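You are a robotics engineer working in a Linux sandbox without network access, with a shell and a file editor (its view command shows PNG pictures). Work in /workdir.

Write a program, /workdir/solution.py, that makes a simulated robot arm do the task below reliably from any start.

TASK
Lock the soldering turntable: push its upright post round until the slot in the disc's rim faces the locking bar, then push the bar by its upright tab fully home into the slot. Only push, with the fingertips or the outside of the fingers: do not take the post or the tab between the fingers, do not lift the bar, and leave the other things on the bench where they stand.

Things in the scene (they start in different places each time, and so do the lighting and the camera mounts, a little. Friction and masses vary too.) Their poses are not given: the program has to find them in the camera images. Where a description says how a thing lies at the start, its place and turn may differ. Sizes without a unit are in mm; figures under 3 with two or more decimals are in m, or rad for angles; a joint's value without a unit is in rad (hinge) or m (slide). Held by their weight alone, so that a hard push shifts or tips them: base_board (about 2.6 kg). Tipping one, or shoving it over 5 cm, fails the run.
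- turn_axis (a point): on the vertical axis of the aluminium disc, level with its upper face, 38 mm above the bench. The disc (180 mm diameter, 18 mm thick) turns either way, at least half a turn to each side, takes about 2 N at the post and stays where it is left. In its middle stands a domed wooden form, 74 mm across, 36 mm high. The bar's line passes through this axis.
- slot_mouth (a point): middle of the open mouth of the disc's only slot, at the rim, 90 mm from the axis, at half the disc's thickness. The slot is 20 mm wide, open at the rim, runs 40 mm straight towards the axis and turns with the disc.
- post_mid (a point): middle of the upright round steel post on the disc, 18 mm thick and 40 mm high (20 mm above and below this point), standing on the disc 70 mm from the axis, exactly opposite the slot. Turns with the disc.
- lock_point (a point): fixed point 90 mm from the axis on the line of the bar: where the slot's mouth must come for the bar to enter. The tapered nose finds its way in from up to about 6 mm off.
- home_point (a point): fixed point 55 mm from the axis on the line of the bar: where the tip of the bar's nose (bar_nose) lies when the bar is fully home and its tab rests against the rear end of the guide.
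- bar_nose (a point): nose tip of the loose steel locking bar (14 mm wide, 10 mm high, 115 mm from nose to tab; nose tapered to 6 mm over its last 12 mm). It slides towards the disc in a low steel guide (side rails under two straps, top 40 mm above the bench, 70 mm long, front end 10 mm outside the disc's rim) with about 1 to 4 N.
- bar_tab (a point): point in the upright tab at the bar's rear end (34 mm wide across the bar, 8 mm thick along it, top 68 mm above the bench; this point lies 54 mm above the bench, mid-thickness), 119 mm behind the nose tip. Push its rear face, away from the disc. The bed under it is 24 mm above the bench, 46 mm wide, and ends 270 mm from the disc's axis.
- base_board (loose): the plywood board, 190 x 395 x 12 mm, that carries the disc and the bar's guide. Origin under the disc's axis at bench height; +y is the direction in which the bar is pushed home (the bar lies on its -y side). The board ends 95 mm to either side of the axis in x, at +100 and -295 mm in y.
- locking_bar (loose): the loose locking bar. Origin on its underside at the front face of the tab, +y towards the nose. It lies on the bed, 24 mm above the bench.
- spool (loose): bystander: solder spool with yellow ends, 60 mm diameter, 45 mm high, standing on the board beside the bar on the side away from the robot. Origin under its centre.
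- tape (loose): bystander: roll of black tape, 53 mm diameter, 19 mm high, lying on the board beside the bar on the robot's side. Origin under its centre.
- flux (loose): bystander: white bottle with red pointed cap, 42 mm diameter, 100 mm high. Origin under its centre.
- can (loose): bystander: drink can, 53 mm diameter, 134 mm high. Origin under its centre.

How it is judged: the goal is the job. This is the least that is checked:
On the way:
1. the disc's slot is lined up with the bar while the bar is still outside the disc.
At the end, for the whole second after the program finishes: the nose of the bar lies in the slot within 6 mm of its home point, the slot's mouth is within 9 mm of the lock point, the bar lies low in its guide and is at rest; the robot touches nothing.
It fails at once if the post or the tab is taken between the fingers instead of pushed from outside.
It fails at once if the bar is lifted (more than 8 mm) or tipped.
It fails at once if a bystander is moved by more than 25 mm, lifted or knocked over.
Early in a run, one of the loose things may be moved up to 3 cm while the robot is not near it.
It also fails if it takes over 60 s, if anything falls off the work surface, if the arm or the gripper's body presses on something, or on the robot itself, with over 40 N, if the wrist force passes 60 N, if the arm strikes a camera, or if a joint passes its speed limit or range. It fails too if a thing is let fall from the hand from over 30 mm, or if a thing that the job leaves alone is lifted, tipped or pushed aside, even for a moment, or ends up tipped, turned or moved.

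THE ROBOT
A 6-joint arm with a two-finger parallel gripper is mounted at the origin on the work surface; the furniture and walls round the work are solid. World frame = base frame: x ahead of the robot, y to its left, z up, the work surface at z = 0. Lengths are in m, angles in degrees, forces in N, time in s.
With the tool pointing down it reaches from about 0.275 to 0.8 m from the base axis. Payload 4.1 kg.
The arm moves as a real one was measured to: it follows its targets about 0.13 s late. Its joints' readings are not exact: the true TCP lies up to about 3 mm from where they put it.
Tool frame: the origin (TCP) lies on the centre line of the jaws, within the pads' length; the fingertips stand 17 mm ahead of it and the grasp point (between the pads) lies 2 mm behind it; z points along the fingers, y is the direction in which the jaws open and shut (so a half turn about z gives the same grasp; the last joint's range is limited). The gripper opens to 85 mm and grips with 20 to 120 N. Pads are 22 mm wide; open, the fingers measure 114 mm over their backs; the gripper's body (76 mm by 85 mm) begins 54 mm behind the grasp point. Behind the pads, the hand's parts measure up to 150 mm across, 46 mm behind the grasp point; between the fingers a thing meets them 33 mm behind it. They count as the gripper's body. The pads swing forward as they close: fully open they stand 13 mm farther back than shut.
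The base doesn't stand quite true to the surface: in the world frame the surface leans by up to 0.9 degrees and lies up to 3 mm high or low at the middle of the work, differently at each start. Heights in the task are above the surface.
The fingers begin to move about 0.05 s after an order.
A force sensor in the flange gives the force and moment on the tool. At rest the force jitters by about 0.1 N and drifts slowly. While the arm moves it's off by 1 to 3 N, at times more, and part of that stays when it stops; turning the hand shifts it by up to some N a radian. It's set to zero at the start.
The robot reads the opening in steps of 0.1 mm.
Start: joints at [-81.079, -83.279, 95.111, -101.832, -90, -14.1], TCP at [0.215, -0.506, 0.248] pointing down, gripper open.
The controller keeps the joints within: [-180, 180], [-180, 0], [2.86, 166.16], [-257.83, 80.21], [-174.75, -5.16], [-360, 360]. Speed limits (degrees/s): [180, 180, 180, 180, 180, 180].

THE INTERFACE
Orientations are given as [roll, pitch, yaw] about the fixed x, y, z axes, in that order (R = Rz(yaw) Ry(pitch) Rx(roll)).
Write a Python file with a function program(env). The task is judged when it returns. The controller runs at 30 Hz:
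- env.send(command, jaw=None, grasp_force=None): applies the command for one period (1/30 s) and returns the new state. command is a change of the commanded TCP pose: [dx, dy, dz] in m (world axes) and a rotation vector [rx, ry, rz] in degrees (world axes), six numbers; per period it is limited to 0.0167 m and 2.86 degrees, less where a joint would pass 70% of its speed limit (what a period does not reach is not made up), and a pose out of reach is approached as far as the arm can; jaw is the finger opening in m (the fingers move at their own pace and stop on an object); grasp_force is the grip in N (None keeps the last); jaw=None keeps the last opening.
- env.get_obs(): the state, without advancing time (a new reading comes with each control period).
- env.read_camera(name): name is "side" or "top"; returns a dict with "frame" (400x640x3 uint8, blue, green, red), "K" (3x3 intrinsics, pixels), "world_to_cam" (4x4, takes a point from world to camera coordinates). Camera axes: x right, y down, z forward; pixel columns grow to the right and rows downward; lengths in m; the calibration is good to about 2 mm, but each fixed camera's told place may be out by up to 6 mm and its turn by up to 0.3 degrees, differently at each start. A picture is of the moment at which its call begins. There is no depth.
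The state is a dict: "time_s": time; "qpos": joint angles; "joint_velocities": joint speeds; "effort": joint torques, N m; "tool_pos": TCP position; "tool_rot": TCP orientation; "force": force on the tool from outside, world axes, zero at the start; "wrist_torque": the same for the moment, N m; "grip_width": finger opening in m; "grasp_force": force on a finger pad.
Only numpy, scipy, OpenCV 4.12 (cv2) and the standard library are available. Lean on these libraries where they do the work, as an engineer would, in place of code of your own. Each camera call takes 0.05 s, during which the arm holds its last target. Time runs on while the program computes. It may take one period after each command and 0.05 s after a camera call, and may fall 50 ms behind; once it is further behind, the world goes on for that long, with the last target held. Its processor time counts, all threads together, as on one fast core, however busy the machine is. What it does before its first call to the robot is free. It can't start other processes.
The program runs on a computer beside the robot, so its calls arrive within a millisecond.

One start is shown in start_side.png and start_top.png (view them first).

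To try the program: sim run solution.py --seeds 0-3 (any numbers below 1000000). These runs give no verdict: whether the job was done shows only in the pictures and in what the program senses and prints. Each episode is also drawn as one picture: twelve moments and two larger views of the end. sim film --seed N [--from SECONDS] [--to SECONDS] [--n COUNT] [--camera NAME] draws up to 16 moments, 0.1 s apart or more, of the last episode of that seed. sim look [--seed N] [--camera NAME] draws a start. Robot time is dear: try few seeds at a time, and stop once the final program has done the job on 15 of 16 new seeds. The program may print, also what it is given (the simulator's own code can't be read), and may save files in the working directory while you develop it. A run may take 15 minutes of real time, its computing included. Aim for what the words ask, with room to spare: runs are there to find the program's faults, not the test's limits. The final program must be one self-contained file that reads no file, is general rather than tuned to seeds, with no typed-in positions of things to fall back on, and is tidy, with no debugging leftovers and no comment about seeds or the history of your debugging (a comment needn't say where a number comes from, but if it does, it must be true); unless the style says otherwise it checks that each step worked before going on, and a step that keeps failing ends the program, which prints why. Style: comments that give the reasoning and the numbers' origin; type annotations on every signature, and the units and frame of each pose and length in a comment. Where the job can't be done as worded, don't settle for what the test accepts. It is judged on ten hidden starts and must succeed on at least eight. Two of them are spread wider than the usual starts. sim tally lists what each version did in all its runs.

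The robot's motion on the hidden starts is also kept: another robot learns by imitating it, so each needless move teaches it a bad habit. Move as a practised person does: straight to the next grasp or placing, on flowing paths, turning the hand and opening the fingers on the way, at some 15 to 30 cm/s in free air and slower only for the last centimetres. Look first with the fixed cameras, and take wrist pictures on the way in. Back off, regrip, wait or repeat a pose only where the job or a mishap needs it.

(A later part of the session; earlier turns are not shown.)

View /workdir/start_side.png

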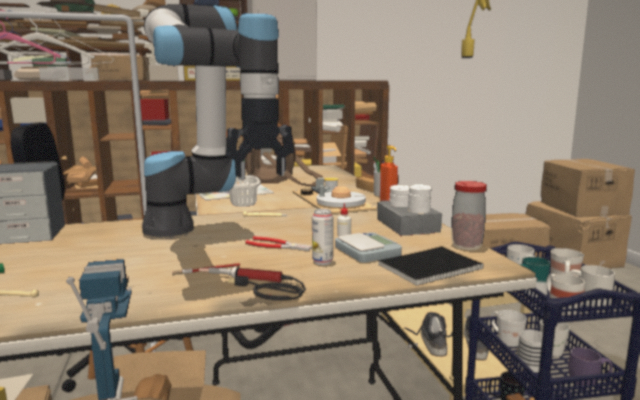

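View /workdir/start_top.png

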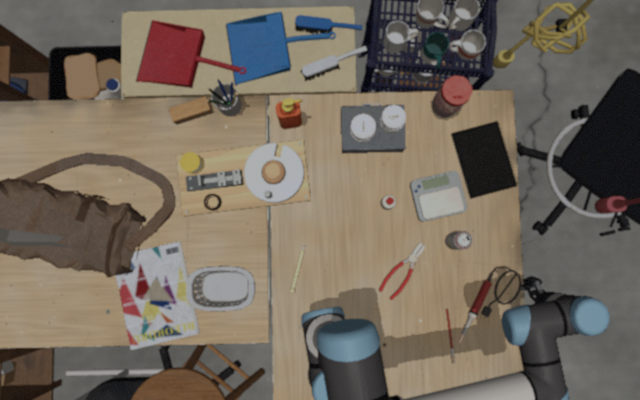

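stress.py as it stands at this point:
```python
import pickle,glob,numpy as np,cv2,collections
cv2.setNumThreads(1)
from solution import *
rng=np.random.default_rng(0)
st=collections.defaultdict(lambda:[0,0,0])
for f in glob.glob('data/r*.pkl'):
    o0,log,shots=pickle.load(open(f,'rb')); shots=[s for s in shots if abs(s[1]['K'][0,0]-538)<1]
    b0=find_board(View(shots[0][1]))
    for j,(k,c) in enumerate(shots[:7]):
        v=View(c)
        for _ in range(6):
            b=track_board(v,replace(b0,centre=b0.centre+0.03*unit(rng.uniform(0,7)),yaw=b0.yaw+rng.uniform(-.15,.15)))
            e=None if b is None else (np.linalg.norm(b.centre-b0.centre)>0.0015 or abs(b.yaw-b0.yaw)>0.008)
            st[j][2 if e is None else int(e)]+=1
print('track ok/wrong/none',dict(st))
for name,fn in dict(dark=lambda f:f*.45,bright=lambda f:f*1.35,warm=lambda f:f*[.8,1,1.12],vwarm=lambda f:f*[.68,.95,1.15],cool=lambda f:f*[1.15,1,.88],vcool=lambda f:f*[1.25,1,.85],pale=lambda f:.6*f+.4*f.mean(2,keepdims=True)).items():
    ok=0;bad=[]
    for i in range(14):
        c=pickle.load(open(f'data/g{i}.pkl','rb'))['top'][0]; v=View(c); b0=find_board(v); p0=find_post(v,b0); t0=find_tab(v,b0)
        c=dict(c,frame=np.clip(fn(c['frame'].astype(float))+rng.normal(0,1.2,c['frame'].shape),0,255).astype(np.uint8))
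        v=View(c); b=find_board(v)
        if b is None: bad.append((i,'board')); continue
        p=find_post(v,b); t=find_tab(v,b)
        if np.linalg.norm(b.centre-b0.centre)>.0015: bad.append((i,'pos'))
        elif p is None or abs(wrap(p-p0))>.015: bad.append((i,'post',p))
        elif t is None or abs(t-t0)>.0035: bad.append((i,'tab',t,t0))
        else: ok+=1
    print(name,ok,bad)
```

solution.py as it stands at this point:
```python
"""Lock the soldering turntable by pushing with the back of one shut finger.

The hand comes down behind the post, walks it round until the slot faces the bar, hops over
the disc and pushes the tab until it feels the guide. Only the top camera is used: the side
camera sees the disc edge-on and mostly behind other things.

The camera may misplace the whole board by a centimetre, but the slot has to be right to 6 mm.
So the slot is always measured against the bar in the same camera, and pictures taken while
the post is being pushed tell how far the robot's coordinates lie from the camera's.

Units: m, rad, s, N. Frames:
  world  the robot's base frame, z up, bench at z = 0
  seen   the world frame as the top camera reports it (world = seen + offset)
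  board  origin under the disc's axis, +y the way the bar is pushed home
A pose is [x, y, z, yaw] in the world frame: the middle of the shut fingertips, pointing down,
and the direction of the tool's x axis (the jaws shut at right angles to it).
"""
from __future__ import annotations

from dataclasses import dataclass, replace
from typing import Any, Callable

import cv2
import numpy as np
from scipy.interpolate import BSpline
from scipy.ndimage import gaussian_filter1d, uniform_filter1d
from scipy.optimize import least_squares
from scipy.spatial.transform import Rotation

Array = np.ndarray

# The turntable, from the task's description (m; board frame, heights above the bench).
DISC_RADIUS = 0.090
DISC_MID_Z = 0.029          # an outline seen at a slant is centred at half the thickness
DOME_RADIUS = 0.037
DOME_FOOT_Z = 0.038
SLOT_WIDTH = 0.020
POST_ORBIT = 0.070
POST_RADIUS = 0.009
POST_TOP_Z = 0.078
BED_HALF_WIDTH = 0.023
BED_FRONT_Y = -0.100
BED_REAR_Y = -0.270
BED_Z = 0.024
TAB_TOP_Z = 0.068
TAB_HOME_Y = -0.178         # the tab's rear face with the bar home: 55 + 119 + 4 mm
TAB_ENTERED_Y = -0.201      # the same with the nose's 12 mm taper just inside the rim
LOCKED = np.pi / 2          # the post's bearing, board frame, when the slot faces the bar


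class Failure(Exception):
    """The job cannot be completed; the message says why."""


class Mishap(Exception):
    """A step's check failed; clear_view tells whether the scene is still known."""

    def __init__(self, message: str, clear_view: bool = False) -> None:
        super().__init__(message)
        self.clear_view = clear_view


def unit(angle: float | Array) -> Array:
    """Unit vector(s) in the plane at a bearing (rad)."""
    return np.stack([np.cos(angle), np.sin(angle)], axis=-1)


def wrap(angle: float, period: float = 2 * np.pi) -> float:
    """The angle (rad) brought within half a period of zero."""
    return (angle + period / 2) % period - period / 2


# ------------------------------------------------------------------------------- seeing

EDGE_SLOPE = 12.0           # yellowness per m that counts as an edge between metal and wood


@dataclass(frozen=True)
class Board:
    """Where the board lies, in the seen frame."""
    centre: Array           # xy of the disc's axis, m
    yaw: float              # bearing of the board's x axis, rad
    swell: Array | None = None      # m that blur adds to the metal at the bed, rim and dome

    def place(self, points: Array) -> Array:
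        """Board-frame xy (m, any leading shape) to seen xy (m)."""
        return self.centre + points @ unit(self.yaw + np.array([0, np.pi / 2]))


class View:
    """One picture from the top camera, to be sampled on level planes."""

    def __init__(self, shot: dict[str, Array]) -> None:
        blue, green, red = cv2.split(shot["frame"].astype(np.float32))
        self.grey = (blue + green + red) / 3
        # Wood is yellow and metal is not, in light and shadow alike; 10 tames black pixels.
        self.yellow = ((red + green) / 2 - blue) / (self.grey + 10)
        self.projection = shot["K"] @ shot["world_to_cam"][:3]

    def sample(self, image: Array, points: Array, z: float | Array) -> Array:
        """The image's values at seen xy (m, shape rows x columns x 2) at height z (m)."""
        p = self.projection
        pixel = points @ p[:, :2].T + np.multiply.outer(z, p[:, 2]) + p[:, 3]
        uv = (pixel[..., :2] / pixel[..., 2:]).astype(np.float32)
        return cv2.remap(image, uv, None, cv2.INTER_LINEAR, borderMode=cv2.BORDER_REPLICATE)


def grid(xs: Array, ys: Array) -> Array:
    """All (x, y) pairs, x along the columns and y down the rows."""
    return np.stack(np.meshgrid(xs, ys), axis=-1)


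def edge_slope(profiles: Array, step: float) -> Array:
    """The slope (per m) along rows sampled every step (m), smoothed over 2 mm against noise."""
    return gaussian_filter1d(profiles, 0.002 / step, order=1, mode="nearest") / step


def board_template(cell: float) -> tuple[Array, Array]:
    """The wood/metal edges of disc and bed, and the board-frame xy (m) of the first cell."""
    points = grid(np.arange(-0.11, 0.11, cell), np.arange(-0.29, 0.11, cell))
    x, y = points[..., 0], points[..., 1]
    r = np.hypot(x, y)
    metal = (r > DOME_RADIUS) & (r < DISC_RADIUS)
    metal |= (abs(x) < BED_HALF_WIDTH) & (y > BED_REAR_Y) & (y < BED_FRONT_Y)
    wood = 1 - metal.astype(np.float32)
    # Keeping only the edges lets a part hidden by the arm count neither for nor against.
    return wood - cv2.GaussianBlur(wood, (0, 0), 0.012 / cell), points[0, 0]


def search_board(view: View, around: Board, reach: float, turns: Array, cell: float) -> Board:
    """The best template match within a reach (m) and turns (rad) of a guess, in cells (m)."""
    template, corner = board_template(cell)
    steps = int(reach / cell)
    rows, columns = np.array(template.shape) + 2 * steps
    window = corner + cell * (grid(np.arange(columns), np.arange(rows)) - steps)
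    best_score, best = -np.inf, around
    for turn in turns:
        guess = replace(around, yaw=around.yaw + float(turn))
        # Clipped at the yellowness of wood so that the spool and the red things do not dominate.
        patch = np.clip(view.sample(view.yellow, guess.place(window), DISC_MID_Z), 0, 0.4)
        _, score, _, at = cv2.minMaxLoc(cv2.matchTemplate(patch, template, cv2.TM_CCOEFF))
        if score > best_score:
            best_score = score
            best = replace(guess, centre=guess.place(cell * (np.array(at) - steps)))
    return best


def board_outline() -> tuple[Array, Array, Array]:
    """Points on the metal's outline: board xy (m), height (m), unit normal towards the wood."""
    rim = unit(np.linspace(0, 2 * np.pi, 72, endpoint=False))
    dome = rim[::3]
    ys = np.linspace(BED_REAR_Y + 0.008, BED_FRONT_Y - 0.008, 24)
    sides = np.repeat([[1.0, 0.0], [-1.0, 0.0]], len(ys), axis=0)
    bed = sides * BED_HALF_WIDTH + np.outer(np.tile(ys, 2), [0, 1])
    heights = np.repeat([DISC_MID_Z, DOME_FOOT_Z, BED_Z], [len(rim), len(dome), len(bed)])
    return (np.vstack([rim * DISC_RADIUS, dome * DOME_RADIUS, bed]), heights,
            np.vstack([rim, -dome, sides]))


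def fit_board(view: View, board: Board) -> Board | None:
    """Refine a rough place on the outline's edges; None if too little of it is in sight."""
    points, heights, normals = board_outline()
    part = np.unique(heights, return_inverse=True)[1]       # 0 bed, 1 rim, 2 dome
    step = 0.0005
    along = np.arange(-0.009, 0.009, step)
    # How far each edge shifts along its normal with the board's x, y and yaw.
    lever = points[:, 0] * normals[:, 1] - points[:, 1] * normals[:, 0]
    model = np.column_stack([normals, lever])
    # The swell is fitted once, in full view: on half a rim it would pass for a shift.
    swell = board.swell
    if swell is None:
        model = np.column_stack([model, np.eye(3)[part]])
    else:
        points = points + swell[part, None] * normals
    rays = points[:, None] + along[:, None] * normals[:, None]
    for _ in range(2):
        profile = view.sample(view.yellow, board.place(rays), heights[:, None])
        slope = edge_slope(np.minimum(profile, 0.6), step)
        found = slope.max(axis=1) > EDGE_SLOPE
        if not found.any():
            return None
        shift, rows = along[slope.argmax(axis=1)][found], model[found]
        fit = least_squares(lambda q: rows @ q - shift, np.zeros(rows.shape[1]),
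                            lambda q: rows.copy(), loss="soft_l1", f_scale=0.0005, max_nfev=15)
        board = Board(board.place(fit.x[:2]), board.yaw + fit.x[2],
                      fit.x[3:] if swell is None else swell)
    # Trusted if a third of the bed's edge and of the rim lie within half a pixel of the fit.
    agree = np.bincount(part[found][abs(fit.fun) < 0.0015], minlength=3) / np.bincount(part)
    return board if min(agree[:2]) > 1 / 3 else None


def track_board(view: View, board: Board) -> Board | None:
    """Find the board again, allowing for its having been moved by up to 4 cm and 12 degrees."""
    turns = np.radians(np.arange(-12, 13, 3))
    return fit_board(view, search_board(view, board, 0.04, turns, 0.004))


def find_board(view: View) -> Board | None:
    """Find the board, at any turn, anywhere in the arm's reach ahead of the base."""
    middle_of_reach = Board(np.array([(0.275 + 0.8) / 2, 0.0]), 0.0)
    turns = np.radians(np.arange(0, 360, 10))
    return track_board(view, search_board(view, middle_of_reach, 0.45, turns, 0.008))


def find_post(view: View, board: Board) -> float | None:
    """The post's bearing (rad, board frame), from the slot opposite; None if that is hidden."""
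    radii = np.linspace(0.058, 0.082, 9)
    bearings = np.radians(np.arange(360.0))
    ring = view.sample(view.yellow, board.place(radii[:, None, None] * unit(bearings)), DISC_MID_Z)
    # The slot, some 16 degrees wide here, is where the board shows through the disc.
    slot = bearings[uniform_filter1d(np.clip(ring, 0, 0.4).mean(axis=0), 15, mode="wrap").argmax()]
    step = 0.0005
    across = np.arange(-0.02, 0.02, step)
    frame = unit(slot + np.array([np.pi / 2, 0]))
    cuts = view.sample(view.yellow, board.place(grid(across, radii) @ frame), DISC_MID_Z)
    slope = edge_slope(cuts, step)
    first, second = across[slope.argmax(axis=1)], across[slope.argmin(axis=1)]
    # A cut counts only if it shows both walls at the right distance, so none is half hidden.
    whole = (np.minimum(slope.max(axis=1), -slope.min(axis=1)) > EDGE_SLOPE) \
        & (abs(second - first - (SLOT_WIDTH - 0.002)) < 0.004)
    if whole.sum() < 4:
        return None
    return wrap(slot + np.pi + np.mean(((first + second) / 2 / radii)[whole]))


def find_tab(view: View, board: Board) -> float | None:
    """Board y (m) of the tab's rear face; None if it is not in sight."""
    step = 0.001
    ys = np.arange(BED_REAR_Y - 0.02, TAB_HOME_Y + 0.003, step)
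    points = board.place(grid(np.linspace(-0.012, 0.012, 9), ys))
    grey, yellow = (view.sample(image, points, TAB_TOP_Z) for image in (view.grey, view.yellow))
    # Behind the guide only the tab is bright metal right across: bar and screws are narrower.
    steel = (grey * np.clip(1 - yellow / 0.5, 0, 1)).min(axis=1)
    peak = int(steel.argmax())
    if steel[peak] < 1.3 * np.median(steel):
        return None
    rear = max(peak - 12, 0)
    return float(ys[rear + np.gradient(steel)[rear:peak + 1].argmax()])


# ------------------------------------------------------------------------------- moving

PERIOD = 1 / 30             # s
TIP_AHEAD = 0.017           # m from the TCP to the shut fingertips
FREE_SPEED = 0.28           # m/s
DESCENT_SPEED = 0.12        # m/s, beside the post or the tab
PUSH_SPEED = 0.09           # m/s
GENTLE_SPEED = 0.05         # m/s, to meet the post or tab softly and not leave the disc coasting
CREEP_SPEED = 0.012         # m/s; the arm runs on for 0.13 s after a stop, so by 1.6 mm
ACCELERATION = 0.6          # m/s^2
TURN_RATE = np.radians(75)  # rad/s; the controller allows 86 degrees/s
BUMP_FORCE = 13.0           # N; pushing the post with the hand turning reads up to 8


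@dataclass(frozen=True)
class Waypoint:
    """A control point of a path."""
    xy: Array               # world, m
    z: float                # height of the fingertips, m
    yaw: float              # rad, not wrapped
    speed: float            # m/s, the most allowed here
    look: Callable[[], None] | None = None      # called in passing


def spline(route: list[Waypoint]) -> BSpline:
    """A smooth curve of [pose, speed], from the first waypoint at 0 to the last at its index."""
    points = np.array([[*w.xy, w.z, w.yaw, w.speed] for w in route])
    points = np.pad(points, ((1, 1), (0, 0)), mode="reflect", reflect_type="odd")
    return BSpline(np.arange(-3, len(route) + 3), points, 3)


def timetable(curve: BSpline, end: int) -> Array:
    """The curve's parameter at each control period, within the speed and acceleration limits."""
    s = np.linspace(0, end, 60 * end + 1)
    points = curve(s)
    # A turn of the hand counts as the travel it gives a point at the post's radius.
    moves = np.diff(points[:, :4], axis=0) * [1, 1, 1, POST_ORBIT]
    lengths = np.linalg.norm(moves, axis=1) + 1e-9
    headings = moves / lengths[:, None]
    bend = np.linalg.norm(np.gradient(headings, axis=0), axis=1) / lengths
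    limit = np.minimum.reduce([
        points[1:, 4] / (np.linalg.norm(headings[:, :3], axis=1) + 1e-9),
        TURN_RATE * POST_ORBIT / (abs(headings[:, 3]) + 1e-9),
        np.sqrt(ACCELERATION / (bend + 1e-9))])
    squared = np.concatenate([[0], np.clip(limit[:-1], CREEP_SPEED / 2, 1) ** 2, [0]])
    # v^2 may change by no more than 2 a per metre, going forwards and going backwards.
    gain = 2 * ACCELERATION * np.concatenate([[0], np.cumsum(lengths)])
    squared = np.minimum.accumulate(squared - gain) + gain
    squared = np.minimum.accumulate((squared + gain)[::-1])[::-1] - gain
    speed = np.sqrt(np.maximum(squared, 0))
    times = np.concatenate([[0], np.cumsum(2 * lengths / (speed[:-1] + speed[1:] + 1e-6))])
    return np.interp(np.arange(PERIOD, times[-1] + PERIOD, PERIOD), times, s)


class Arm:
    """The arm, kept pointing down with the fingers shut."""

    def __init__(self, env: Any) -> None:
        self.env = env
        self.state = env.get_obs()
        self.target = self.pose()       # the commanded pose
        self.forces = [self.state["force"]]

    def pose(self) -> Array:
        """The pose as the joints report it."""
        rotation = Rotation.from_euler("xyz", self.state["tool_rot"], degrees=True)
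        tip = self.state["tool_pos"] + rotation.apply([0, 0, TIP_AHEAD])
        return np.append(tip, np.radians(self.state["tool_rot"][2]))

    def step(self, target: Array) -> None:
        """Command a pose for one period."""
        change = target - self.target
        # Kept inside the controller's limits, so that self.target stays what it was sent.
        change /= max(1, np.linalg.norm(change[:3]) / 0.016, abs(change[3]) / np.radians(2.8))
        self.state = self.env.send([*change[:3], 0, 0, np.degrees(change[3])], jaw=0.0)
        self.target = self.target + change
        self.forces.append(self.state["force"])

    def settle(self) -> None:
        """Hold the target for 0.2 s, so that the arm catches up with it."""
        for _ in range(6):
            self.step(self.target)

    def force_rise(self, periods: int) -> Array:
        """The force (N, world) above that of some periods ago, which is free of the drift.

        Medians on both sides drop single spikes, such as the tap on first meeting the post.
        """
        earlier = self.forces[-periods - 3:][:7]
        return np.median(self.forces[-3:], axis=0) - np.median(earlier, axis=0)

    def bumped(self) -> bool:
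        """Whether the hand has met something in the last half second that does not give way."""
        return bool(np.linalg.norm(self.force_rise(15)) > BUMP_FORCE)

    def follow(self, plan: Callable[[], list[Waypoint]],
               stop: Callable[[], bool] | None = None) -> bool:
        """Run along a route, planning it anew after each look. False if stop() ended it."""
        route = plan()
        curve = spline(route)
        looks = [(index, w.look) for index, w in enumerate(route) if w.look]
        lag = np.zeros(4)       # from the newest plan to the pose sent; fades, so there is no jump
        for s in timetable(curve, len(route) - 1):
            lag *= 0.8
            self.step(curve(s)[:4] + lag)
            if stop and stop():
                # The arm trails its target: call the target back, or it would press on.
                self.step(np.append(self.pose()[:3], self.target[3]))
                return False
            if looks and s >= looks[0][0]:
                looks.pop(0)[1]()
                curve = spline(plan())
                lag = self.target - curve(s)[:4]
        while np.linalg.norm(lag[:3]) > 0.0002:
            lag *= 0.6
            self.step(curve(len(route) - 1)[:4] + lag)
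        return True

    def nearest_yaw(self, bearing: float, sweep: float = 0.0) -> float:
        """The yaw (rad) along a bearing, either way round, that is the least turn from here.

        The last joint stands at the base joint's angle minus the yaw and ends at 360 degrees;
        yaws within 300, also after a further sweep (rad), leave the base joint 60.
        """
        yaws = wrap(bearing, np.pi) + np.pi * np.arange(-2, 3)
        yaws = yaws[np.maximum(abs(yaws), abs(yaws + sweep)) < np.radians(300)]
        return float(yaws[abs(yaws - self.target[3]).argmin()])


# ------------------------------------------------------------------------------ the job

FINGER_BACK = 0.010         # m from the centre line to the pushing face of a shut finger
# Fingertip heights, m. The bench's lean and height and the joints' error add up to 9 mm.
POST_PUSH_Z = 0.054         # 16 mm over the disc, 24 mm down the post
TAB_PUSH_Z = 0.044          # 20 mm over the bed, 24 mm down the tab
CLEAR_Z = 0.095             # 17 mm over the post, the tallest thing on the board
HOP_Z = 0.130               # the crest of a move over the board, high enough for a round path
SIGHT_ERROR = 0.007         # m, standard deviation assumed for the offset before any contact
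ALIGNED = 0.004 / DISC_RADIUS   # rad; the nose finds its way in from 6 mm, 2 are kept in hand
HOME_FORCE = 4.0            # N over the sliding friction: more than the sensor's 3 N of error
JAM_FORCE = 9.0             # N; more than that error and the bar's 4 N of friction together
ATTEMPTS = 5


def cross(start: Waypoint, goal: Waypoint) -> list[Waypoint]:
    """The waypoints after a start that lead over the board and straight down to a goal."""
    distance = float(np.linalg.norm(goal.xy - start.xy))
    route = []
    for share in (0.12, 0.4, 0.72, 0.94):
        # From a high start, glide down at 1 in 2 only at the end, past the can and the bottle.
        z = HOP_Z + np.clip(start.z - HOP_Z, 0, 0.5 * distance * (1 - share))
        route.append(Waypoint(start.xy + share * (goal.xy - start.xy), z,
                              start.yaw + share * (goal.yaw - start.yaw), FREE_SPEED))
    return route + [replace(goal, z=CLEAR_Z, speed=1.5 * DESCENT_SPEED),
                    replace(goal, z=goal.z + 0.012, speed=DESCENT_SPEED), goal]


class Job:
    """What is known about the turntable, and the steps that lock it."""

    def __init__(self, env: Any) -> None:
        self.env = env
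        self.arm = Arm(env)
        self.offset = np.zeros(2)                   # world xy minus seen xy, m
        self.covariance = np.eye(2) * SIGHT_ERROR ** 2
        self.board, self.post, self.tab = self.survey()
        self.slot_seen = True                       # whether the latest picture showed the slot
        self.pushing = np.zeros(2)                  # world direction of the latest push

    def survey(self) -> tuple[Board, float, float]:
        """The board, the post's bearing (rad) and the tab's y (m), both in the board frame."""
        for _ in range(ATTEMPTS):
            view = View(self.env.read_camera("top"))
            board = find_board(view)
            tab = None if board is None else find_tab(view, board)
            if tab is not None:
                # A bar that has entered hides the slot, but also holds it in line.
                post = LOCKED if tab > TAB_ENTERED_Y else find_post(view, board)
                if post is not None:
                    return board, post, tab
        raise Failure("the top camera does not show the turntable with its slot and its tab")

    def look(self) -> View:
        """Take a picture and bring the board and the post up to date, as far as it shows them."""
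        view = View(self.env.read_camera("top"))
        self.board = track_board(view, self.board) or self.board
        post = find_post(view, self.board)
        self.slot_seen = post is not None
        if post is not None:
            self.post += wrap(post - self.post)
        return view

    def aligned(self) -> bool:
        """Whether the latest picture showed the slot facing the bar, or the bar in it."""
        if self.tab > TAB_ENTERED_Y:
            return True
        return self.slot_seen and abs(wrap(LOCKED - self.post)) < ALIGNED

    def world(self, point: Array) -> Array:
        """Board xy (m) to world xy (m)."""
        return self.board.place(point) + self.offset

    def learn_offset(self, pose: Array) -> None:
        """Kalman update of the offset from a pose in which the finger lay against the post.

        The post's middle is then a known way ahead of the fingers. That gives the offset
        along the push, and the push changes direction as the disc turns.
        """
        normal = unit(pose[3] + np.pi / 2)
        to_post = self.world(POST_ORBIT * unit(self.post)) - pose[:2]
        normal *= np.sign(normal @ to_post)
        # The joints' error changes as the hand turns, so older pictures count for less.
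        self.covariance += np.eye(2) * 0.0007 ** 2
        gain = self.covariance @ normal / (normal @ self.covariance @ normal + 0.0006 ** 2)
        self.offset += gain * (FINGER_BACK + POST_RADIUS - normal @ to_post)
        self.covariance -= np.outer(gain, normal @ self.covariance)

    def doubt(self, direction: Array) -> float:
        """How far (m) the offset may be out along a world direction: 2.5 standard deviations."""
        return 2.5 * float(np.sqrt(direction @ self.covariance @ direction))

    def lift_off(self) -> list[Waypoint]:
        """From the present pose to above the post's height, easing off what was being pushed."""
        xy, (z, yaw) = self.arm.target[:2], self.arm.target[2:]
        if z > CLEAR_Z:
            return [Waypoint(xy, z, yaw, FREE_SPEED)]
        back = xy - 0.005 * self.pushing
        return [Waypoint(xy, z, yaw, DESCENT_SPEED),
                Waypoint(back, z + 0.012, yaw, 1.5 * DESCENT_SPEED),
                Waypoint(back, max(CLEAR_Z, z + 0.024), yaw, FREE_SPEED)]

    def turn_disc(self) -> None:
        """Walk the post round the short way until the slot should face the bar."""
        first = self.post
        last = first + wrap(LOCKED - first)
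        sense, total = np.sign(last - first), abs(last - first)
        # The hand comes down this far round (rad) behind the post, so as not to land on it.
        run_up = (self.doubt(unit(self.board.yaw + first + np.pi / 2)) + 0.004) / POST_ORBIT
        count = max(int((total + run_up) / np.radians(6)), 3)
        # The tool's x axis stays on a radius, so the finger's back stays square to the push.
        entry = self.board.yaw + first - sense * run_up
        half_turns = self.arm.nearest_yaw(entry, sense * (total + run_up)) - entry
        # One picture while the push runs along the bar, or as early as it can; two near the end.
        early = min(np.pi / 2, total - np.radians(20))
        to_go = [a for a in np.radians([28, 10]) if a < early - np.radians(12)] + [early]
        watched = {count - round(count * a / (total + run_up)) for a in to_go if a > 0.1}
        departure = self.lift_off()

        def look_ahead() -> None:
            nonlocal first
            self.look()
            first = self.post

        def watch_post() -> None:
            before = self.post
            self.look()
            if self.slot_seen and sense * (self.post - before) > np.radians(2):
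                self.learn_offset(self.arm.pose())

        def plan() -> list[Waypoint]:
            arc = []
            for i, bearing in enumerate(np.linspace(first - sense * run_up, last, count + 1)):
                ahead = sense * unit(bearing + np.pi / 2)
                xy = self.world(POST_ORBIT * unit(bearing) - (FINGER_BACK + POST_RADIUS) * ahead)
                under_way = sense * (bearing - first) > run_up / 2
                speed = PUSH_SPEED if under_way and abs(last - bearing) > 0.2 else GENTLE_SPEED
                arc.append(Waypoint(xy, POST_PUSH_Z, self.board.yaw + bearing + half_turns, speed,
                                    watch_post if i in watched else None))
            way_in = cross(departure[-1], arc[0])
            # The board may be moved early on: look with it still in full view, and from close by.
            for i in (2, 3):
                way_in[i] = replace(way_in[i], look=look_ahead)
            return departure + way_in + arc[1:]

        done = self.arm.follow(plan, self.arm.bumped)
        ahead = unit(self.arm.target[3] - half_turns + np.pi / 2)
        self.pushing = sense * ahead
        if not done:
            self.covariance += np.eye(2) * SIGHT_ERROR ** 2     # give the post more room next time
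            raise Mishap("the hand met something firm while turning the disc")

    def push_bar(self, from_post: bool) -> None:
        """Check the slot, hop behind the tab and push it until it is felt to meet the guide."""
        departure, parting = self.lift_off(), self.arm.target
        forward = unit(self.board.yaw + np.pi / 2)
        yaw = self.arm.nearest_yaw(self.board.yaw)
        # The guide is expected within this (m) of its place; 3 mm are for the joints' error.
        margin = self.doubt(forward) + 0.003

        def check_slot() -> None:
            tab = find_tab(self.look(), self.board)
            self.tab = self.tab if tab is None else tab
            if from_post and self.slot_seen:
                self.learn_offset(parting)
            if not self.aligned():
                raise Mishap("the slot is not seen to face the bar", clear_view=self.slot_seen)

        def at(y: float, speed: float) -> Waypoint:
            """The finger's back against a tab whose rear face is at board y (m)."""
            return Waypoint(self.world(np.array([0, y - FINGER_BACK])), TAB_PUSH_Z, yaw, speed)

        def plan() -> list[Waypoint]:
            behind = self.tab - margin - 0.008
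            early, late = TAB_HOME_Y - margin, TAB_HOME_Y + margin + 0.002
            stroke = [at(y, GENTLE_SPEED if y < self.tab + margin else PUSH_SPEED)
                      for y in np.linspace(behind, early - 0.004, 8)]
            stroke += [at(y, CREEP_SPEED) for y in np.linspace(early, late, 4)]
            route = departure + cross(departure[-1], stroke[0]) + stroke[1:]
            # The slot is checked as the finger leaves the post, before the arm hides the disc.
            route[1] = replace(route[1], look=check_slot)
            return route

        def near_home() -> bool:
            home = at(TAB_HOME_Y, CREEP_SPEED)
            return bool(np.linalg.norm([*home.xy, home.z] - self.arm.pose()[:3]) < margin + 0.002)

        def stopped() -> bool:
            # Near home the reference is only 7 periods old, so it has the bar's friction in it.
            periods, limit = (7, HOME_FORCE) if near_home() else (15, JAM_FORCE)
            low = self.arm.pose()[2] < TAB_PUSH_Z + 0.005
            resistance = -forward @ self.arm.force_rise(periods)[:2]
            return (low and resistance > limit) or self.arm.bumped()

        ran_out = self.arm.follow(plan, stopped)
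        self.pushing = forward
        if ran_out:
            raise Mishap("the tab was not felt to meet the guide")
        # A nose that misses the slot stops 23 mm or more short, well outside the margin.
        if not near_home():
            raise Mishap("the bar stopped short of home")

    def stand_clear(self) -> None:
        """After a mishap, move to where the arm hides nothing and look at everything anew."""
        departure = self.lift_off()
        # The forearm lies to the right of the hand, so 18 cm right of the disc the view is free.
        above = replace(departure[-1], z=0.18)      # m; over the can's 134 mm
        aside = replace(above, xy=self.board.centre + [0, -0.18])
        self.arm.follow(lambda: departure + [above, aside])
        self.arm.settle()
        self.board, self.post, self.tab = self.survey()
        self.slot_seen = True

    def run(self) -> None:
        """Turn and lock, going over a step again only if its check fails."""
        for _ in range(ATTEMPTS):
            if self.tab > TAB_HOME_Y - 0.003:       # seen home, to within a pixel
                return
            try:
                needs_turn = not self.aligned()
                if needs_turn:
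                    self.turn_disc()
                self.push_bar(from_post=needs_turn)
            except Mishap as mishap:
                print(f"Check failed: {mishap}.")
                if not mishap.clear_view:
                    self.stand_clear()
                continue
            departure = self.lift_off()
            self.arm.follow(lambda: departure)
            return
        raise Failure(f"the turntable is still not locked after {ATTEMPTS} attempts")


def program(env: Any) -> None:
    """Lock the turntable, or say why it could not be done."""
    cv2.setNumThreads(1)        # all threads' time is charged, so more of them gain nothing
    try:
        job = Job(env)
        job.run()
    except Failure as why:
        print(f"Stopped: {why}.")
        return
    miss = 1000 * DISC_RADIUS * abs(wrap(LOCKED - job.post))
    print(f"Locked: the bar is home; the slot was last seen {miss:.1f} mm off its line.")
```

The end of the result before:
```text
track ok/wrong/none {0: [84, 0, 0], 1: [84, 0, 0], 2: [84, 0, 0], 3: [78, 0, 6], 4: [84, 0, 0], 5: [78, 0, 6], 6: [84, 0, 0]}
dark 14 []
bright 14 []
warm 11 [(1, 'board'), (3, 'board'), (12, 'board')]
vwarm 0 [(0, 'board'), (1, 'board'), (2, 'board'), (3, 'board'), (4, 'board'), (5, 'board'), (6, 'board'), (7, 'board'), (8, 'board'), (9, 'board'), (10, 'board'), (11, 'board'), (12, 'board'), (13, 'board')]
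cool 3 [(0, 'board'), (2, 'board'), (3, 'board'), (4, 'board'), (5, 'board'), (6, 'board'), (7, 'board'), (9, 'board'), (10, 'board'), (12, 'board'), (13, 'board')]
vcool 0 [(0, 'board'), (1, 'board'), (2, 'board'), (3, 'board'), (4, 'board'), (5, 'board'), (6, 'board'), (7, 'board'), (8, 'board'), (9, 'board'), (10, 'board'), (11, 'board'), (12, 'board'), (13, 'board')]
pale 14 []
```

```bash
cd /workdir; python3 - <<'E'
s=open('solution.py').read()
s=s.replace('''        self.yellow = ((red + green) / 2 - blue) / (self.grey + 10)
''','''        yellow = ((red + green) / 2 - blue) / (self.grey + 10)
        # The least yellow fifth of the picture is grey things (floor, arm), so their level is the
        # light's own tint. Without it, metal lies near 0 and wood near 0.4.
        self.yellow = yellow - np.float32(np.percentile(yellow[::4, ::4], 20))
''')
open('solution.py','w').write(s)
E
OMP_NUM_THREADS=1 python3 stress.py; python3 - <<'E'
import pickle,numpy as np
from solution import *
for i in range(14):
    c=pickle.load(open(f'data/g{i}.pkl','rb'))['top'][0]; v=View(c); b=find_board(v)
    f=lambda p:round(float(np.median(v.sample(v.yellow,b.place(p),.03))),2)
    print(i,f(grid(np.linspace(-.03,.03,9),np.array([.045,.047]))),f(grid(np.linspace(-.02,.02,9),np.linspace(-.26,-.11,9))),f(grid(np.linspace(-.08,.08,9),np.array([-.28,-.285]))),find_tab(v,b))
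E
```

```text
track ok/wrong/none {0: [84, 0, 0], 1: [84, 0, 0], 2: [84, 0, 0], 3: [78, 0, 6], 4: [84, 0, 0], 5: [78, 0, 6], 6: [84, 0, 0]}
dark 14 []
bright 14 []
warm 14 []
vwarm 14 []
cool 14 []
vcool 14 []
pale 14 []
0 -0.03 -0.05 0.21 -0.23399999999999999
1 -0.03 -0.05 0.21 -0.22699999999999998
2 -0.03 -0.04 0.23 -0.235
3 -0.04 -0.04 0.21 -0.245
4 -0.04 -0.04 0.19 -0.22799999999999998
5 -0.06 -0.03 0.21 -0.237
6 -0.04 -0.04 0.19 -0.23199999999999998
7 -0.03 -0.02 0.22 -0.248
8 -0.06 -0.04 0.24 -0.238
9 -0.04 -0.04 0.18 -0.22799999999999998
10 -0.05 -0.04 0.2 -0.22999999999999998
11 -0.03 -0.05 0.22 -0.246
12 -0.03 -0.03 0.23 -0.22899999999999998
13 -0.05 -0.04 0.19 -0.23199999999999998
```

```bash
cd /workdir; python3 - <<'E'
s=open('solution.py').read()
def rep(a,b):
    global s
    assert s.count(a)==1,(s.count(a),a); s=s.replace(a,b)
rep("Without it, metal lies near 0 and wood near 0.4.","It is taken off.")
rep("EDGE_SLOPE = 12.0 ","METAL, WOOD = -0.05, 0.25   # yellowness; in pictures the disc has about -0.04, the board 0.21\nEDGE_SLOPE = 12.0 ")
rep("DISC_MID_Z), 0, 0.4)","DISC_MID_Z), METAL, WOOD)")
rep("np.minimum(profile, 0.6)","np.minimum(profile, 1.5 * WOOD)")
rep("""    slot = bearings[uniform_filter1d(np.clip(ring, 0, 0.4).mean(axis=0), 15, mode="wrap").argmax()]
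""","""    wood = np.clip(ring, METAL, WOOD).mean(axis=0)
    slot = bearings[uniform_filter1d(wood, 15, mode="wrap").argmax()]
""")
rep("1 - yellow / 0.5","1 - yellow / WOOD")
open('solution.py','w').write(s)
E
OMP_NUM_THREADS=1 python3 stress.py
cat > x1.py <<'E'
# fake nudge: first two pictures report the board 3 cm / 5 deg off; plus 7 mm extra camera error throughout
_rc=Proxy.read_camera
def rc(s,n):
    c=dict(_rc(s,n)); T=np.eye(4); T[:2,3]=[0.007,0.0]
    if len(s.shots)<=2:
        R=Rotation.from_euler('z',5,degrees=True).as_matrix(); o=np.array([.52,.06,0]); T[:3,:3]=R; T[:3,3]+=o-R@o+[.02,-.022,0]
    c['world_to_cam']=c['world_to_cam']@T; return c
Proxy.read_camera=rc
E
cat > x2.py <<'E'
# first turn overshoots by 8 deg
_turn=Job.turn_disc; N=[0]
def turn(s):
    global LOCKED
    N[0]+=1
    if N[0]==1:
        L=LOCKED; LOCKED=L+np.sign(wrap(L-s.post))*np.radians(8); _turn(s); LOCKED=L
    else: _turn(s)
Job.turn_disc=turn
E
cat > x3.py <<'E'
# first turn ends 14 deg short and the check is fooled: bar jams
_turn=Job.turn_disc; _push=Job.push_bar; N=[0]; L=LOCKED
def turn(s):
    global LOCKED
    N[0]+=1
    if N[0]==1: LOCKED=L-np.sign(wrap(L-s.post))*np.radians(14)
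    _turn(s)
def push(s,from_post):
    global LOCKED
    try: _push(s,from_post)
    finally: LOCKED=L
Job.turn_disc=turn; Job.push_bar=push
E
python3 mkdev.py x1.py; sim run dev.py --seeds 11-12 | grep -v drawn; python3 mkdev.py x2.py; sim run dev.py --seeds 14-14| grep -v drawn; python3 mkdev.py x3.py; sim run dev.py --seeds 15-15| grep -v drawn
```

```text
track ok/wrong/none {0: [84, 0, 0], 1: [84, 0, 0], 2: [84, 0, 0], 3: [78, 0, 6], 4: [84, 0, 0], 5: [78, 0, 6], 6: [84, 0, 0]}
dark 14 []
bright 14 []
warm 14 []
vwarm 13 [(8, 'tab', -0.23399999999999999, -0.238)]
cool 14 []
vcool 14 []
pale 14 []
seed 11: ran (13.95 s, 0.05 s of it while the program computed)
  peaks (forces smoothed over 0.04 s; joint_speed as a share of its limit): {'wrist_N': 11.02, 'joint_speed': 0.35}
  printed:
     look t=1.95 [480.7  48.3] yaw 156.13 togo -86.84 True z 0.217
     look t=2.53 [502.1  22.7] yaw 161.22 togo -86.17 True z 0.168
     look t=4.08 [503.7  21.5] yaw 161.57 togo -86.17 False z 0.054
     look t=4.63 [506.8  12.3] yaw 162.27 togo -25.58 True z 0.054
        offset [14.4  5.3] [2.5 6.6]
     look t=4.95 [505.7   4.6] yaw 162.15 togo -14.75 True z 0.054
        offset [14.8  4.4] [0.6 3.1]
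      max rise 10.3 done True
     look t=5.70 [500.8  -5.2] yaw 161.25 togo -1.80 True z 0.059
        offset [15.   3.6] [0.6 1.9]
      max rise 11.0 done False
      STOP short 2.8 mm, doubt 4.9
    Locked: the bar is home; the slot was last seen 2.8 mm off its line.
    T 10.1833
    END tab -180.0 board moved [ -8.3 -28.2] 0.12
    saved 3878
seed 12: ran (14.98 s, 0.05 s of it while the program computed)
  peaks (forces smoothed over 0.04 s; joint_speed as a share of its limit): {'wrist_N': 9.84, 'joint_speed': 0.36}
  printed:
     look t=2.38 [513.1 194. ] yaw 160.09 togo -139.95 True z 0.223
     look t=3.13 [521.4 171.1] yaw 165.04 togo -139.95 False z 0.169
     look t=5.15 [521.5 170.4] yaw 165.11 togo -95.55 True z 0.054
        offset [0.3 2.4] [7.  1.1]
     look t=6.03 [521.3 171. ] yaw 165.04 togo -33.77 True z 0.054
        offset [5.9 1.7] [0.8 1. ]
     look t=6.35 [521.6 170.9] yaw 165.11 togo -15.90 True z 0.054
        offset [6.5 1.5] [0.5 1.2]
      max rise 5.0 done True
     look t=6.97 [521.4 170.8] yaw 165.10 togo 1.21 True z 0.059
        offset [7.4 0.8] [0.5 1.2]
      max rise 5.2 done False
      STOP short -1.0 mm, doubt 3.1
    Locked: the bar is home; the slot was last seen 1.9 mm off its line.
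    T 11.2167
    END tab -177.0 board moved [-7.1 -0.2] 0.01
    saved 9842
2 run
seed 14: ran (18.87 s, 0.07 s of it while the program computed)
  peaks (forces smoothed over 0.04 s; joint_speed as a share of its limit): {'wrist_N': 4.18, 'joint_speed': 0.44}
  printed:
     look t=2.42 [590.3 178.1] yaw 185.21 togo 150.85 True z 0.222
     look t=3.13 [590.5 178.1] yaw 185.27 togo 151.03 True z 0.171
     look t=5.32 [590.2 178.1] yaw 185.17 togo 97.95 True z 0.054
        offset [ 0.1 -0.8] [7.  0.9]
     look t=6.20 [590.7 178.2] yaw 185.31 togo 36.27 True z 0.054
        offset [-3.  -1.1] [0.8 1. ]
     look t=6.52 [590.5 177.6] yaw 185.25 togo 17.62 True z 0.054
        offset [-3.3 -1.2] [0.5 1.2]
      max rise 4.7 done True
     look t=7.10 [590.7 178. ] yaw 185.33 togo -8.52 True z 0.059
        offset [-3.8 -1.6] [0.5 1.2]
    Check failed: the slot is not seen to face the bar.
     look t=7.95 [590.6 178. ] yaw 185.28 togo -8.52 True z 0.130
     look t=8.17 [590.8 178. ] yaw 185.33 togo -8.60 True z 0.129
      max rise 4.4 done True
     look t=9.35 [590.5 177.8] yaw 185.25 togo 4.84 True z 0.059
        offset [ 0.4 -1.6] [0.5 1.4]
    Check failed: the slot is not seen to face the bar.
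     look t=10.20 [590.6 178. ] yaw 185.30 togo 4.81 True z 0.130
     look t=10.42 [590.5 177.9] yaw 185.24 togo 4.89 True z 0.129
      max rise 5.0 done True
     look t=11.53 [590.6 177.8] yaw 185.27 togo -3.06 True z 0.059
        offset [-2.2 -1.7] [0.5 1.6]
    Check failed: the slot is not seen to face the bar.
     look t=12.38 [590.5 178.1] yaw 185.27 togo -2.99 True z 0.130
     look t=12.60 [590.5 178. ] yaw 185.28 togo -3.00 True z 0.129
      max rise 4.8 done True
     look t=13.68 [590.6 177.9] yaw 185.29 togo 3.95 True z 0.059
        offset [ 1.  -1.4] [0.5 1.7]
    Check failed: the slot is not seen to face the bar.
     look t=14.53 [590.6 178.1] yaw 185.28 togo 3.97 True z 0.130
     look t=14.75 [590.5 178. ] yaw 185.27 togo 4.00 True z 0.129
      max rise 3.6 done True
     look t=15.87 [590.7 177.8] yaw 185.34 togo -3.84 True z 0.059
        offset [-2.3 -1.7] [0.5 1.9]
    Check failed: the slot is not seen to face the bar.
    Stopped: the turntable is still not locked after 5 attempts.
    T 15.9167
    END tab -228.0 board moved [0. 0.] 0.01
    saved 5538
1 run
seed 15: ran (21.95 s, 0.05 s of it while the program computed)
  peaks (forces smoothed over 0.04 s; joint_speed as a share of its limit): {'wrist_N': 13.03, 'joint_speed': 0.55}
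  printed:
     look t=1.98 [489.2  26.6] yaw 161.38 togo 147.21 True z 0.218
     look t=2.60 [489.7  26.5] yaw 161.51 togo 147.68 True z 0.167
     look t=4.65 [489.3  26.6] yaw 161.42 togo 98.70 True z 0.054
        offset [0.3 0.4] [5.3 4.7]
     look t=5.57 [489.3  26.6] yaw 161.42 togo 37.52 True z 0.054
        offset [0.5 0.2] [1.1 0.6]
     look t=5.88 [489.2  26.5] yaw 161.41 togo 18.00 True z 0.054
        offset [0.3 0.3] [1.  0.8]
      max rise 5.5 done True
     look t=6.47 [489.3  26.5] yaw 161.38 togo -0.80 True z 0.059
        offset [-0.5  0.4] [0.9 1. ]
      max rise 5.3 done False
      STOP short 31.6 mm, doubt 3.0
    Check failed: the bar stopped short of home.
     look t=12.67 [486.4  17.7] yaw 161.48 togo 13.20 True z 0.158
     look t=12.95 [486.4  17.5] yaw 161.51 togo 13.24 True z 0.140
      max rise 3.7 done True
     look t=14.27 [486.6  17.9] yaw 161.49 togo -0.79 True z 0.059
        offset [-1.2  0.3] [0.7 1.2]
      max rise 5.8 done False
      STOP short 0.8 mm, doubt 3.3
    Locked: the bar is home; the slot was last seen 1.2 mm off its line.
    T 18.1833
    END tab -178.0 board moved [-2.9 -9. ] 0.10
    saved 29694
1 run
```

```bash
cd /workdir; cat > fit.py <<'E'
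import pickle,glob,numpy as np,cv2
from solution import *
np.set_printoptions(precision=1,suppress=True,linewidth=150)
def pose(o):
    R=Rotation.from_euler('xyz',o['tool_rot'],degrees=True); return np.append(o['tool_pos']+R.apply([0,0,.017]),np.radians(o['tool_rot'][2]))
runs=[];tiles=[]
for f in sorted(glob.glob('data/r*.pkl')):
    if f in('data/r3878.pkl','data/r0.pkl','data/r29694.pkl'): continue
    o0,log,shots=pickle.load(open(f,'rb')); shots=[s for s in shots if abs(s[1]['K'][0,0]-538)<1]
    b=find_board(View(shots[0][1])); M=[];caps=[];p0=find_post(View(shots[0][1]),b)
    for j,(k,c) in enumerate(shots[1:]):
        v=View(c); q=pose(log[k-1][1]); p=find_post(v,b)
        if p is not None and q[2]<0.0555 and abs(wrap(p-p0))>.1:
            n=unit(q[3]+np.pi/2); d=b.place(POST_ORBIT*unit(p))-q[:2]; n*=np.sign(n@d); M.append((*n,n@d-POST_RADIUS))
        if j<2:
            u=v.projection@[q[0],q[1],q[2]+.33,1]; u=u[:2]/u[2]
            caps.append((q,c,u))
            if j==0 or 1: tiles.append(np.hstack([cv2.resize(cv2.getRectSubPix(c['frame'],(70,70),tuple(u)),None,fx=2,fy=2),cv2.cvtColor(cv2.resize(np.clip((cv2.getRectSubPix(v.yellow,(70,70),tuple(u))+.6)*280,0,255).astype(np.uint8),None,fx=2,fy=2),cv2.COLOR_GRAY2BGR)]))
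    runs.append((f,np.array(M),caps))
pickle.dump(runs,open('runs.pkl','wb'))
A=[];y=[]
for i,(f,M,c) in enumerate(runs):
    for m in M:
        r=np.zeros(2*len(runs)+1); r[2*i:2*i+2]=-m[:2]; r[-1]=1; A.append(r); y.append(m[2])
A=np.array(A);y=np.array(y)
for sig in (.004,1):
    reg=np.eye(A.shape[1])[:-1]*.0005/sig
    x=np.linalg.lstsq(np.vstack([A,reg]),np.r_[y,np.zeros(len(reg))],rcond=None)[0]; print('FB',x[-1]*1000,'res',np.std(A@x-y)*1000); print(x[:-1].reshape(-1,2).T*1000)
tiles=tiles[:30];cv2.imwrite('o.png',np.vstack([np.hstack(tiles[i:i+6]) for i in range(0,len(tiles)-5,6)]))
E
python3 fit.py
```

View /workdir/o.png

```text
FB 13.16095271527467 res 0.07175860592925247
[[-4.4 -6.  -0.3 -0.6  4.1  1.1 -8.1  7.3  5.4 -6.7 -0.3 -2.7 -5.5 -3.1 -2.9]
 [ 1.2 -0.6 -1.5  3.5 -6.1  1.4 -1.3  3.5 -0.1 -0.6 -3.9  4.1  0.8 -1.8 -2.2]]
FB 13.422179703749531 res 0.0502314630153419
[[-4.4 -6.3 -0.3 -0.3  4.1  0.8 -8.1  7.1  5.5 -6.8 -0.1 -2.3 -5.8 -3.4 -3.2]
 [ 0.9 -0.6 -1.8  3.4 -6.5  1.4 -1.7  3.4 -0.4 -1.  -4.2  4.3  0.6 -2.1 -2.5]]
```

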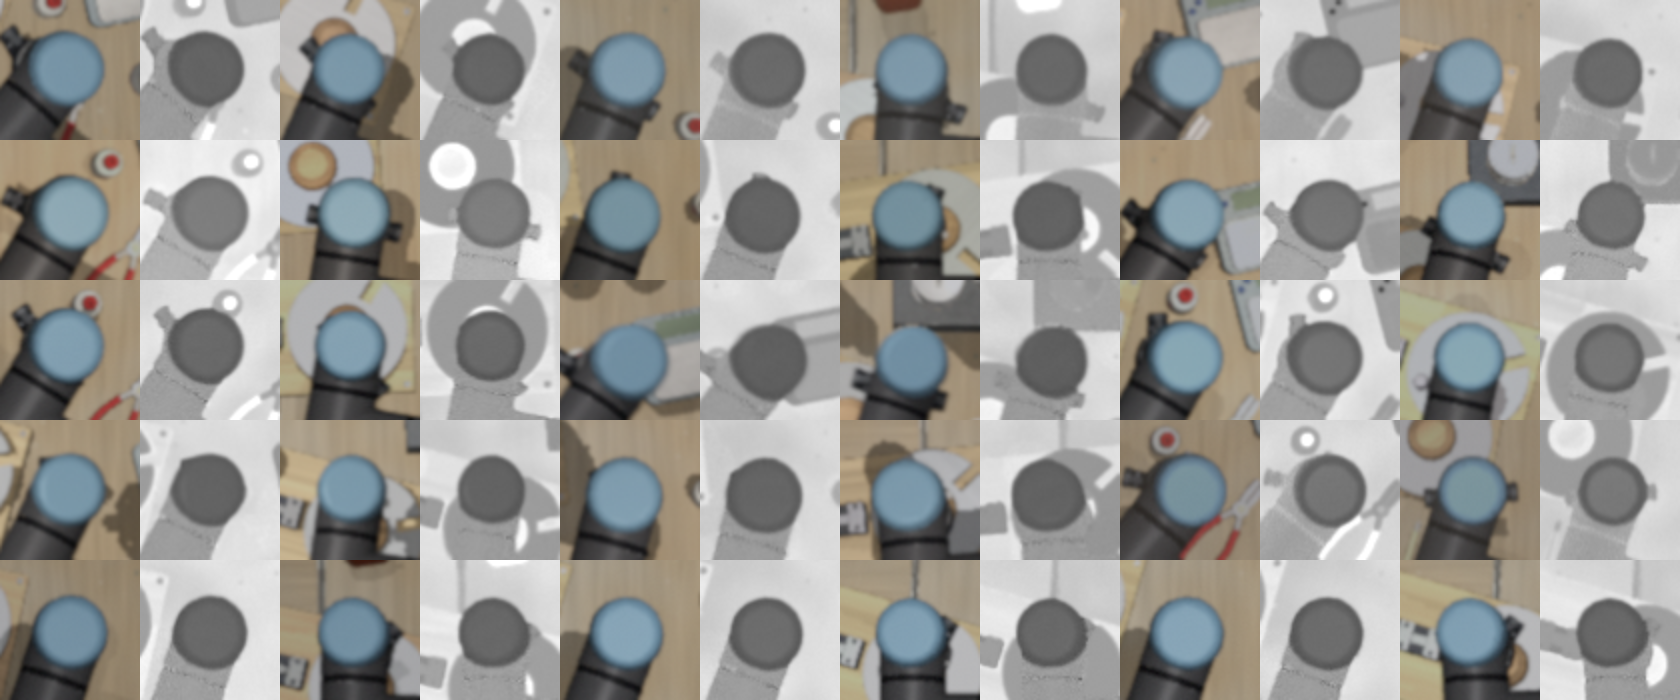

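```bash
cd /workdir; python3 - <<'E'
s=open('solution.py').read()
def rep(a,b):
    global s
    assert s.count(a)==1,(s.count(a),a); s=s.replace(a,b)
rep("FINGER_BACK = 0.010         # m from the centre line to the pushing face of a shut finger","FINGER_BACK = 0.013         # m from the centre line to a shut finger's back, measured by pushing")
rep('''

# ------------------------------------------------------------------------------- moving''','''

def find_wrist(view: View, pose: Array) -> Array | None:
    """Seen xy (m) of the tool's axis at a pose, from the round blue cap on top of the wrist."""
    steps = np.arange(-0.06, 0.06, 0.001)
    points = pose[:2] + grid(steps, steps)
    yellow = view.sample(view.yellow, points, pose[2] + CAP_ABOVE_TIPS)
    # The cap covers the middle whatever the offset; its edge lies half way from blue to grey.
    blue = np.median(yellow[45:75, 45:75])
    _, labels = cv2.connectedComponents((yellow < (blue + METAL) / 2).astype(np.uint8))
    cap = labels == labels[60, 60]
    radius = 0.001 * np.sqrt(cap.sum() / np.pi)
    if blue > METAL - 0.1 or abs(radius - CAP_RADIUS) > 0.004:
        return None
    return points[cap].mean(axis=0)


# ------------------------------------------------------------------------------- moving''')
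rep("EDGE_SLOPE = 12.0 ","CAP_ABOVE_TIPS = 0.33\nCAP_RADIUS = 0.039\nEDGE_SLOPE = 12.0 ")
open('solution.py','w').write(s)
E
cat > fit2.py <<'E'
import pickle,numpy as np,solution as S
from solution import *
np.set_printoptions(precision=1,suppress=True,linewidth=170)
runs=pickle.load(open('runs.pkl','rb'))
off=[np.linalg.lstsq(np.vstack([M[:,:2],.1*np.eye(2)]),np.r_[.0132-M[:,2],0,0],rcond=None)[0] for f,M,c in runs]
V=[[View(c[1]) for c in r[2]] for r in runs]
for H in np.arange(.28,.36,.01):
    S.CAP_ABOVE_TIPS=H; out=[]
    for j in (0,1):
        W=[find_wrist(v[j],r[2][j][0]) for v,r in zip(V,runs)]
        E=np.array([r[2][j][0][:2]-w-o for w,r,o in zip(W,runs,off) if w is not None])*1000
        out+=[len(E),E.mean(0),E.std(0),np.linalg.norm(E,axis=1).max().round(1)] if len(E) else [0]
    print(round(H,2),*out)
E
python3 fit2.py
```

```text
0.28 15 [1.9 2.2] [1.5 1.5] 5.1 14 [-0.3  0.4] [1.6 1.5] 4.1
0.29 15 [2.6 1.1] [1.4 1.2] 5.0 14 [0.9 0.6] [1.4 1.2] 3.2
0.3 15 [3.2 0.1] [1.5 1. ] 5.9 14 [2.1 0.8] [1.2 1.1] 4.8
0.31 15 [ 3.8 -1. ] [1.7 1.1] 6.9 14 [3.4 0.9] [1.3 1.4] 6.7
0.32 15 [ 4.4 -2. ] [1.9 1.3] 8.0 14 [4.6 1.1] [1.5 1.8] 8.5
0.33 15 [ 5.1 -3.1] [2.2 1.6] 9.1 14 [5.9 1.3] [1.9 2.4] 10.4
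0.34 15 [ 5.7 -4.2] [2.5 2.1] 10.2 14 [7.1 1.4] [2.3 3. ] 12.3
0.35 15 [ 6.3 -5.2] [2.9 2.5] 11.4 14 [8.4 1.6] [2.7 3.6] 14.1
```

```bash
cd /workdir; python3 - <<'E'
s=open('solution.py').read()
def rep(a,b):
    global s
    assert s.count(a)==1,(s.count(a),a); s=s.replace(a,b)
rep("CAP_ABOVE_TIPS = 0.33\nCAP_RADIUS = 0.039\n","")
rep("""edge between metal and wood
""","""edge between metal and wood
CAP_ABOVE_TIPS = 0.29       # m; the wrist's blue cap, fitted to pictures of the arm
CAP_RADIUS = 0.040          # m; likewise
""")
rep("SIGHT_ERROR = 0.007         # m, standard deviation assumed for the offset before any contact",
"""SIGHT_ERROR = 0.005         # m, standard deviation of the offset from the camera's calibration
CAP_ERROR = 0.0025          # m, the same once the camera has seen the wrist""")
rep('''            nonlocal first
            self.look()
            first = self.post
''','''            nonlocal first
            self.sight_wrist(self.look())
            first = self.post
''')
rep('''            before = self.post
            self.look()
''','''            before, centre = self.post, self.board.centre
            self.look()
            if np.linalg.norm(self.board.centre - centre) > 0.004:      # m; fits agree to 1 mm
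                raise Mishap("the board moved while the disc was being turned")
''')
rep('''    def learn_offset''','''    def sight_wrist(self, view: View) -> None:
        """Take the offset from where the camera sees the wrist, unless touch has told it better.

        This puts the post on the flat of the finger's back: on its edge, the post would stick
        and the board be dragged along.
        """
        pose = self.arm.pose()
        seen = find_wrist(view, pose)
        if seen is not None and np.diag(self.covariance).min() >= CAP_ERROR ** 2:
            self.offset = pose[:2] - seen
            self.covariance = np.eye(2) * CAP_ERROR ** 2

    def learn_offset''')
rep('''        done = self.arm.follow(plan, self.arm.bumped)
        ahead = unit(self.arm.target[3] - half_turns + np.pi / 2)
        self.pushing = sense * ahead
        if not done:
''','''        try:
            done = self.arm.follow(plan, self.arm.bumped)
        finally:
            self.pushing = sense * unit(self.arm.target[3] - half_turns + np.pi / 2)
        if not done:
''')
rep("+ 0.004) / POST_ORBIT","+ 0.005) / POST_ORBIT")
rep('''So the slot is always measured against the bar in the same camera, and pictures taken while
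the post is being pushed tell how far the robot's coordinates lie from the camera's.''','''So the slot is always measured against the bar in the same camera, and the offset between the
camera's coordinates and the robot's is learnt on the way: roughly from the sight of the wrist
as it comes in, then finely from pictures of the disc while the finger is against the post.''')
open('solution.py','w').write(s)
s=open('mkdev.py').read()
s=s.replace("#EXTRA\ndef","""_sw=Job.sight_wrist
def sw(s,v): _sw(s,v); print('    cap offset',np.round(s.offset*1000,1))
Job.sight_wrist=sw
#EXTRA
def""")
open('mkdev.py','w').write(s)
E
python3 - <<'E'
import pickle,numpy as np,re
src=open('solution.py').read().replace("    if blue > METAL","    print(round(radius*1000,1),round(blue,2),end=' | ')\n    if blue > METAL")
import types,sys; m=types.ModuleType('m'); sys.modules['m']=m; exec(src,m.__dict__)
for r in pickle.load(open('runs.pkl','rb')):
    for q,c,u in r[2]:
        if m.find_wrist(m.View(c),q) is None: print('NONE')
E
echo; python3 mkdev.py x1.py; sim run dev.py --seeds 11-11 | grep -v drawn; python3 mkdev.py x2.py; sim run dev.py --seeds 14-14| grep -v drawn
```

```text
39.1 -0.24 | 39.0 -0.24 | 38.3 -0.22 | 38.3 -0.23 | 38.7 -0.21 | 38.0 -0.22 | 38.3 -0.15 | 38.9 -0.15 | NONE
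38.5 -0.24 | 38.6 -0.25 | 38.4 -0.18 | 38.3 -0.19 | 38.7 -0.22 | 38.7 -0.22 | 38.7 -0.26 | 38.3 -0.26 | 38.8 -0.18 | 38.7 -0.18 | 38.5 -0.24 | 38.2 -0.25 | 38.6 -0.24 | 39.5 -0.25 | 38.4 -0.18 | 38.7 -0.17 | 38.1 -0.23 | 38.7 -0.23 | 38.2 -0.21 | 38.8 -0.22 | 38.3 -0.21 | 38.9 -0.23 | 
seed 11: ran (13.64 s, 0.07 s of it while the program computed)
  peaks (forces smoothed over 0.04 s; joint_speed as a share of its limit): {'wrist_N': 9.75, 'joint_speed': 0.35}
  printed:
     look t=1.95 [480.7  48.3] yaw 156.13 togo -86.84 True z 0.217
        cap offset [0. 0.]
     look t=2.53 [502.1  22.7] yaw 161.23 togo -86.43 True z 0.168
        cap offset [14.8  4.8]
     look t=3.95 [502.   22.8] yaw 161.18 togo -76.89 True z 0.054
        offset [14.1  3.9] [2.2 1.5]
     look t=4.63 [502.1  22.9] yaw 161.20 togo -31.77 True z 0.054
        offset [14.1  3.9] [0.7 1.3]
     look t=4.85 [501.8  22.9] yaw 161.13 togo -19.44 True z 0.054
        offset [14.5  3.7] [0.5 1.4]
      max rise 4.9 done True
     look t=5.47 [501.9  22.9] yaw 161.14 togo -0.13 True z 0.059
        offset [14.4  3.8] [0.6 1.3]
      max rise 4.7 done False
      STOP short -0.3 mm, doubt 3.4
    Locked: the bar is home; the slot was last seen 0.2 mm off its line.
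    T 9.85
    END tab -179.0 board moved [-7.1 -0.1] 0.00
    saved 3879
1 run
seed 14: ran (17.31 s, 0.06 s of it while the program computed)
  peaks (forces smoothed over 0.04 s; joint_speed as a share of its limit): {'wrist_N': 8.47, 'joint_speed': 0.44}
  printed:
     look t=2.42 [590.3 178.1] yaw 185.20 togo 150.83 True z 0.222
        cap offset [ 1.7 -4.8]
     look t=3.13 [590.3 177.8] yaw 185.19 togo 150.69 True z 0.171
        cap offset [-0.3 -6.4]
     look t=5.18 [590.3 178.2] yaw 185.20 togo 97.27 True z 0.054
        offset [-0.4 -4. ] [2.6 0.6]
     look t=6.10 [590.6 178.1] yaw 185.28 togo 38.67 True z 0.054
        offset [-0.9 -4. ] [0.8 0.9]
     look t=6.42 [590.6 177.6] yaw 185.25 togo 19.73 True z 0.054
        offset [-1. -4.] [0.5 1.1]
      max rise 5.2 done True
     look t=7.03 [590.5 178.1] yaw 185.26 togo -7.21 True z 0.059
        offset [-0.4 -3.5] [0.5 1.2]
    Check failed: the slot is not seen to face the bar.
     look t=7.88 [590.6 177.8] yaw 185.30 togo -7.22 True z 0.130
        cap offset [-0.4 -3.5]
     look t=8.10 [590.6 178. ] yaw 185.29 togo -7.21 True z 0.129
        cap offset [-0.4 -3.5]
      max rise 4.6 done True
     look t=9.32 [590.7 177.9] yaw 185.32 togo -0.16 True z 0.059
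        offset [-0.6 -3.5] [0.5 1.4]
      max rise 4.4 done False
      STOP short -0.6 mm, doubt 3.5
    Locked: the bar is home; the slot was last seen 0.3 mm off its line.
    T 13.5333
    END tab -178.0 board moved [0. 0.] 0.03
    saved 5539
1 run
```

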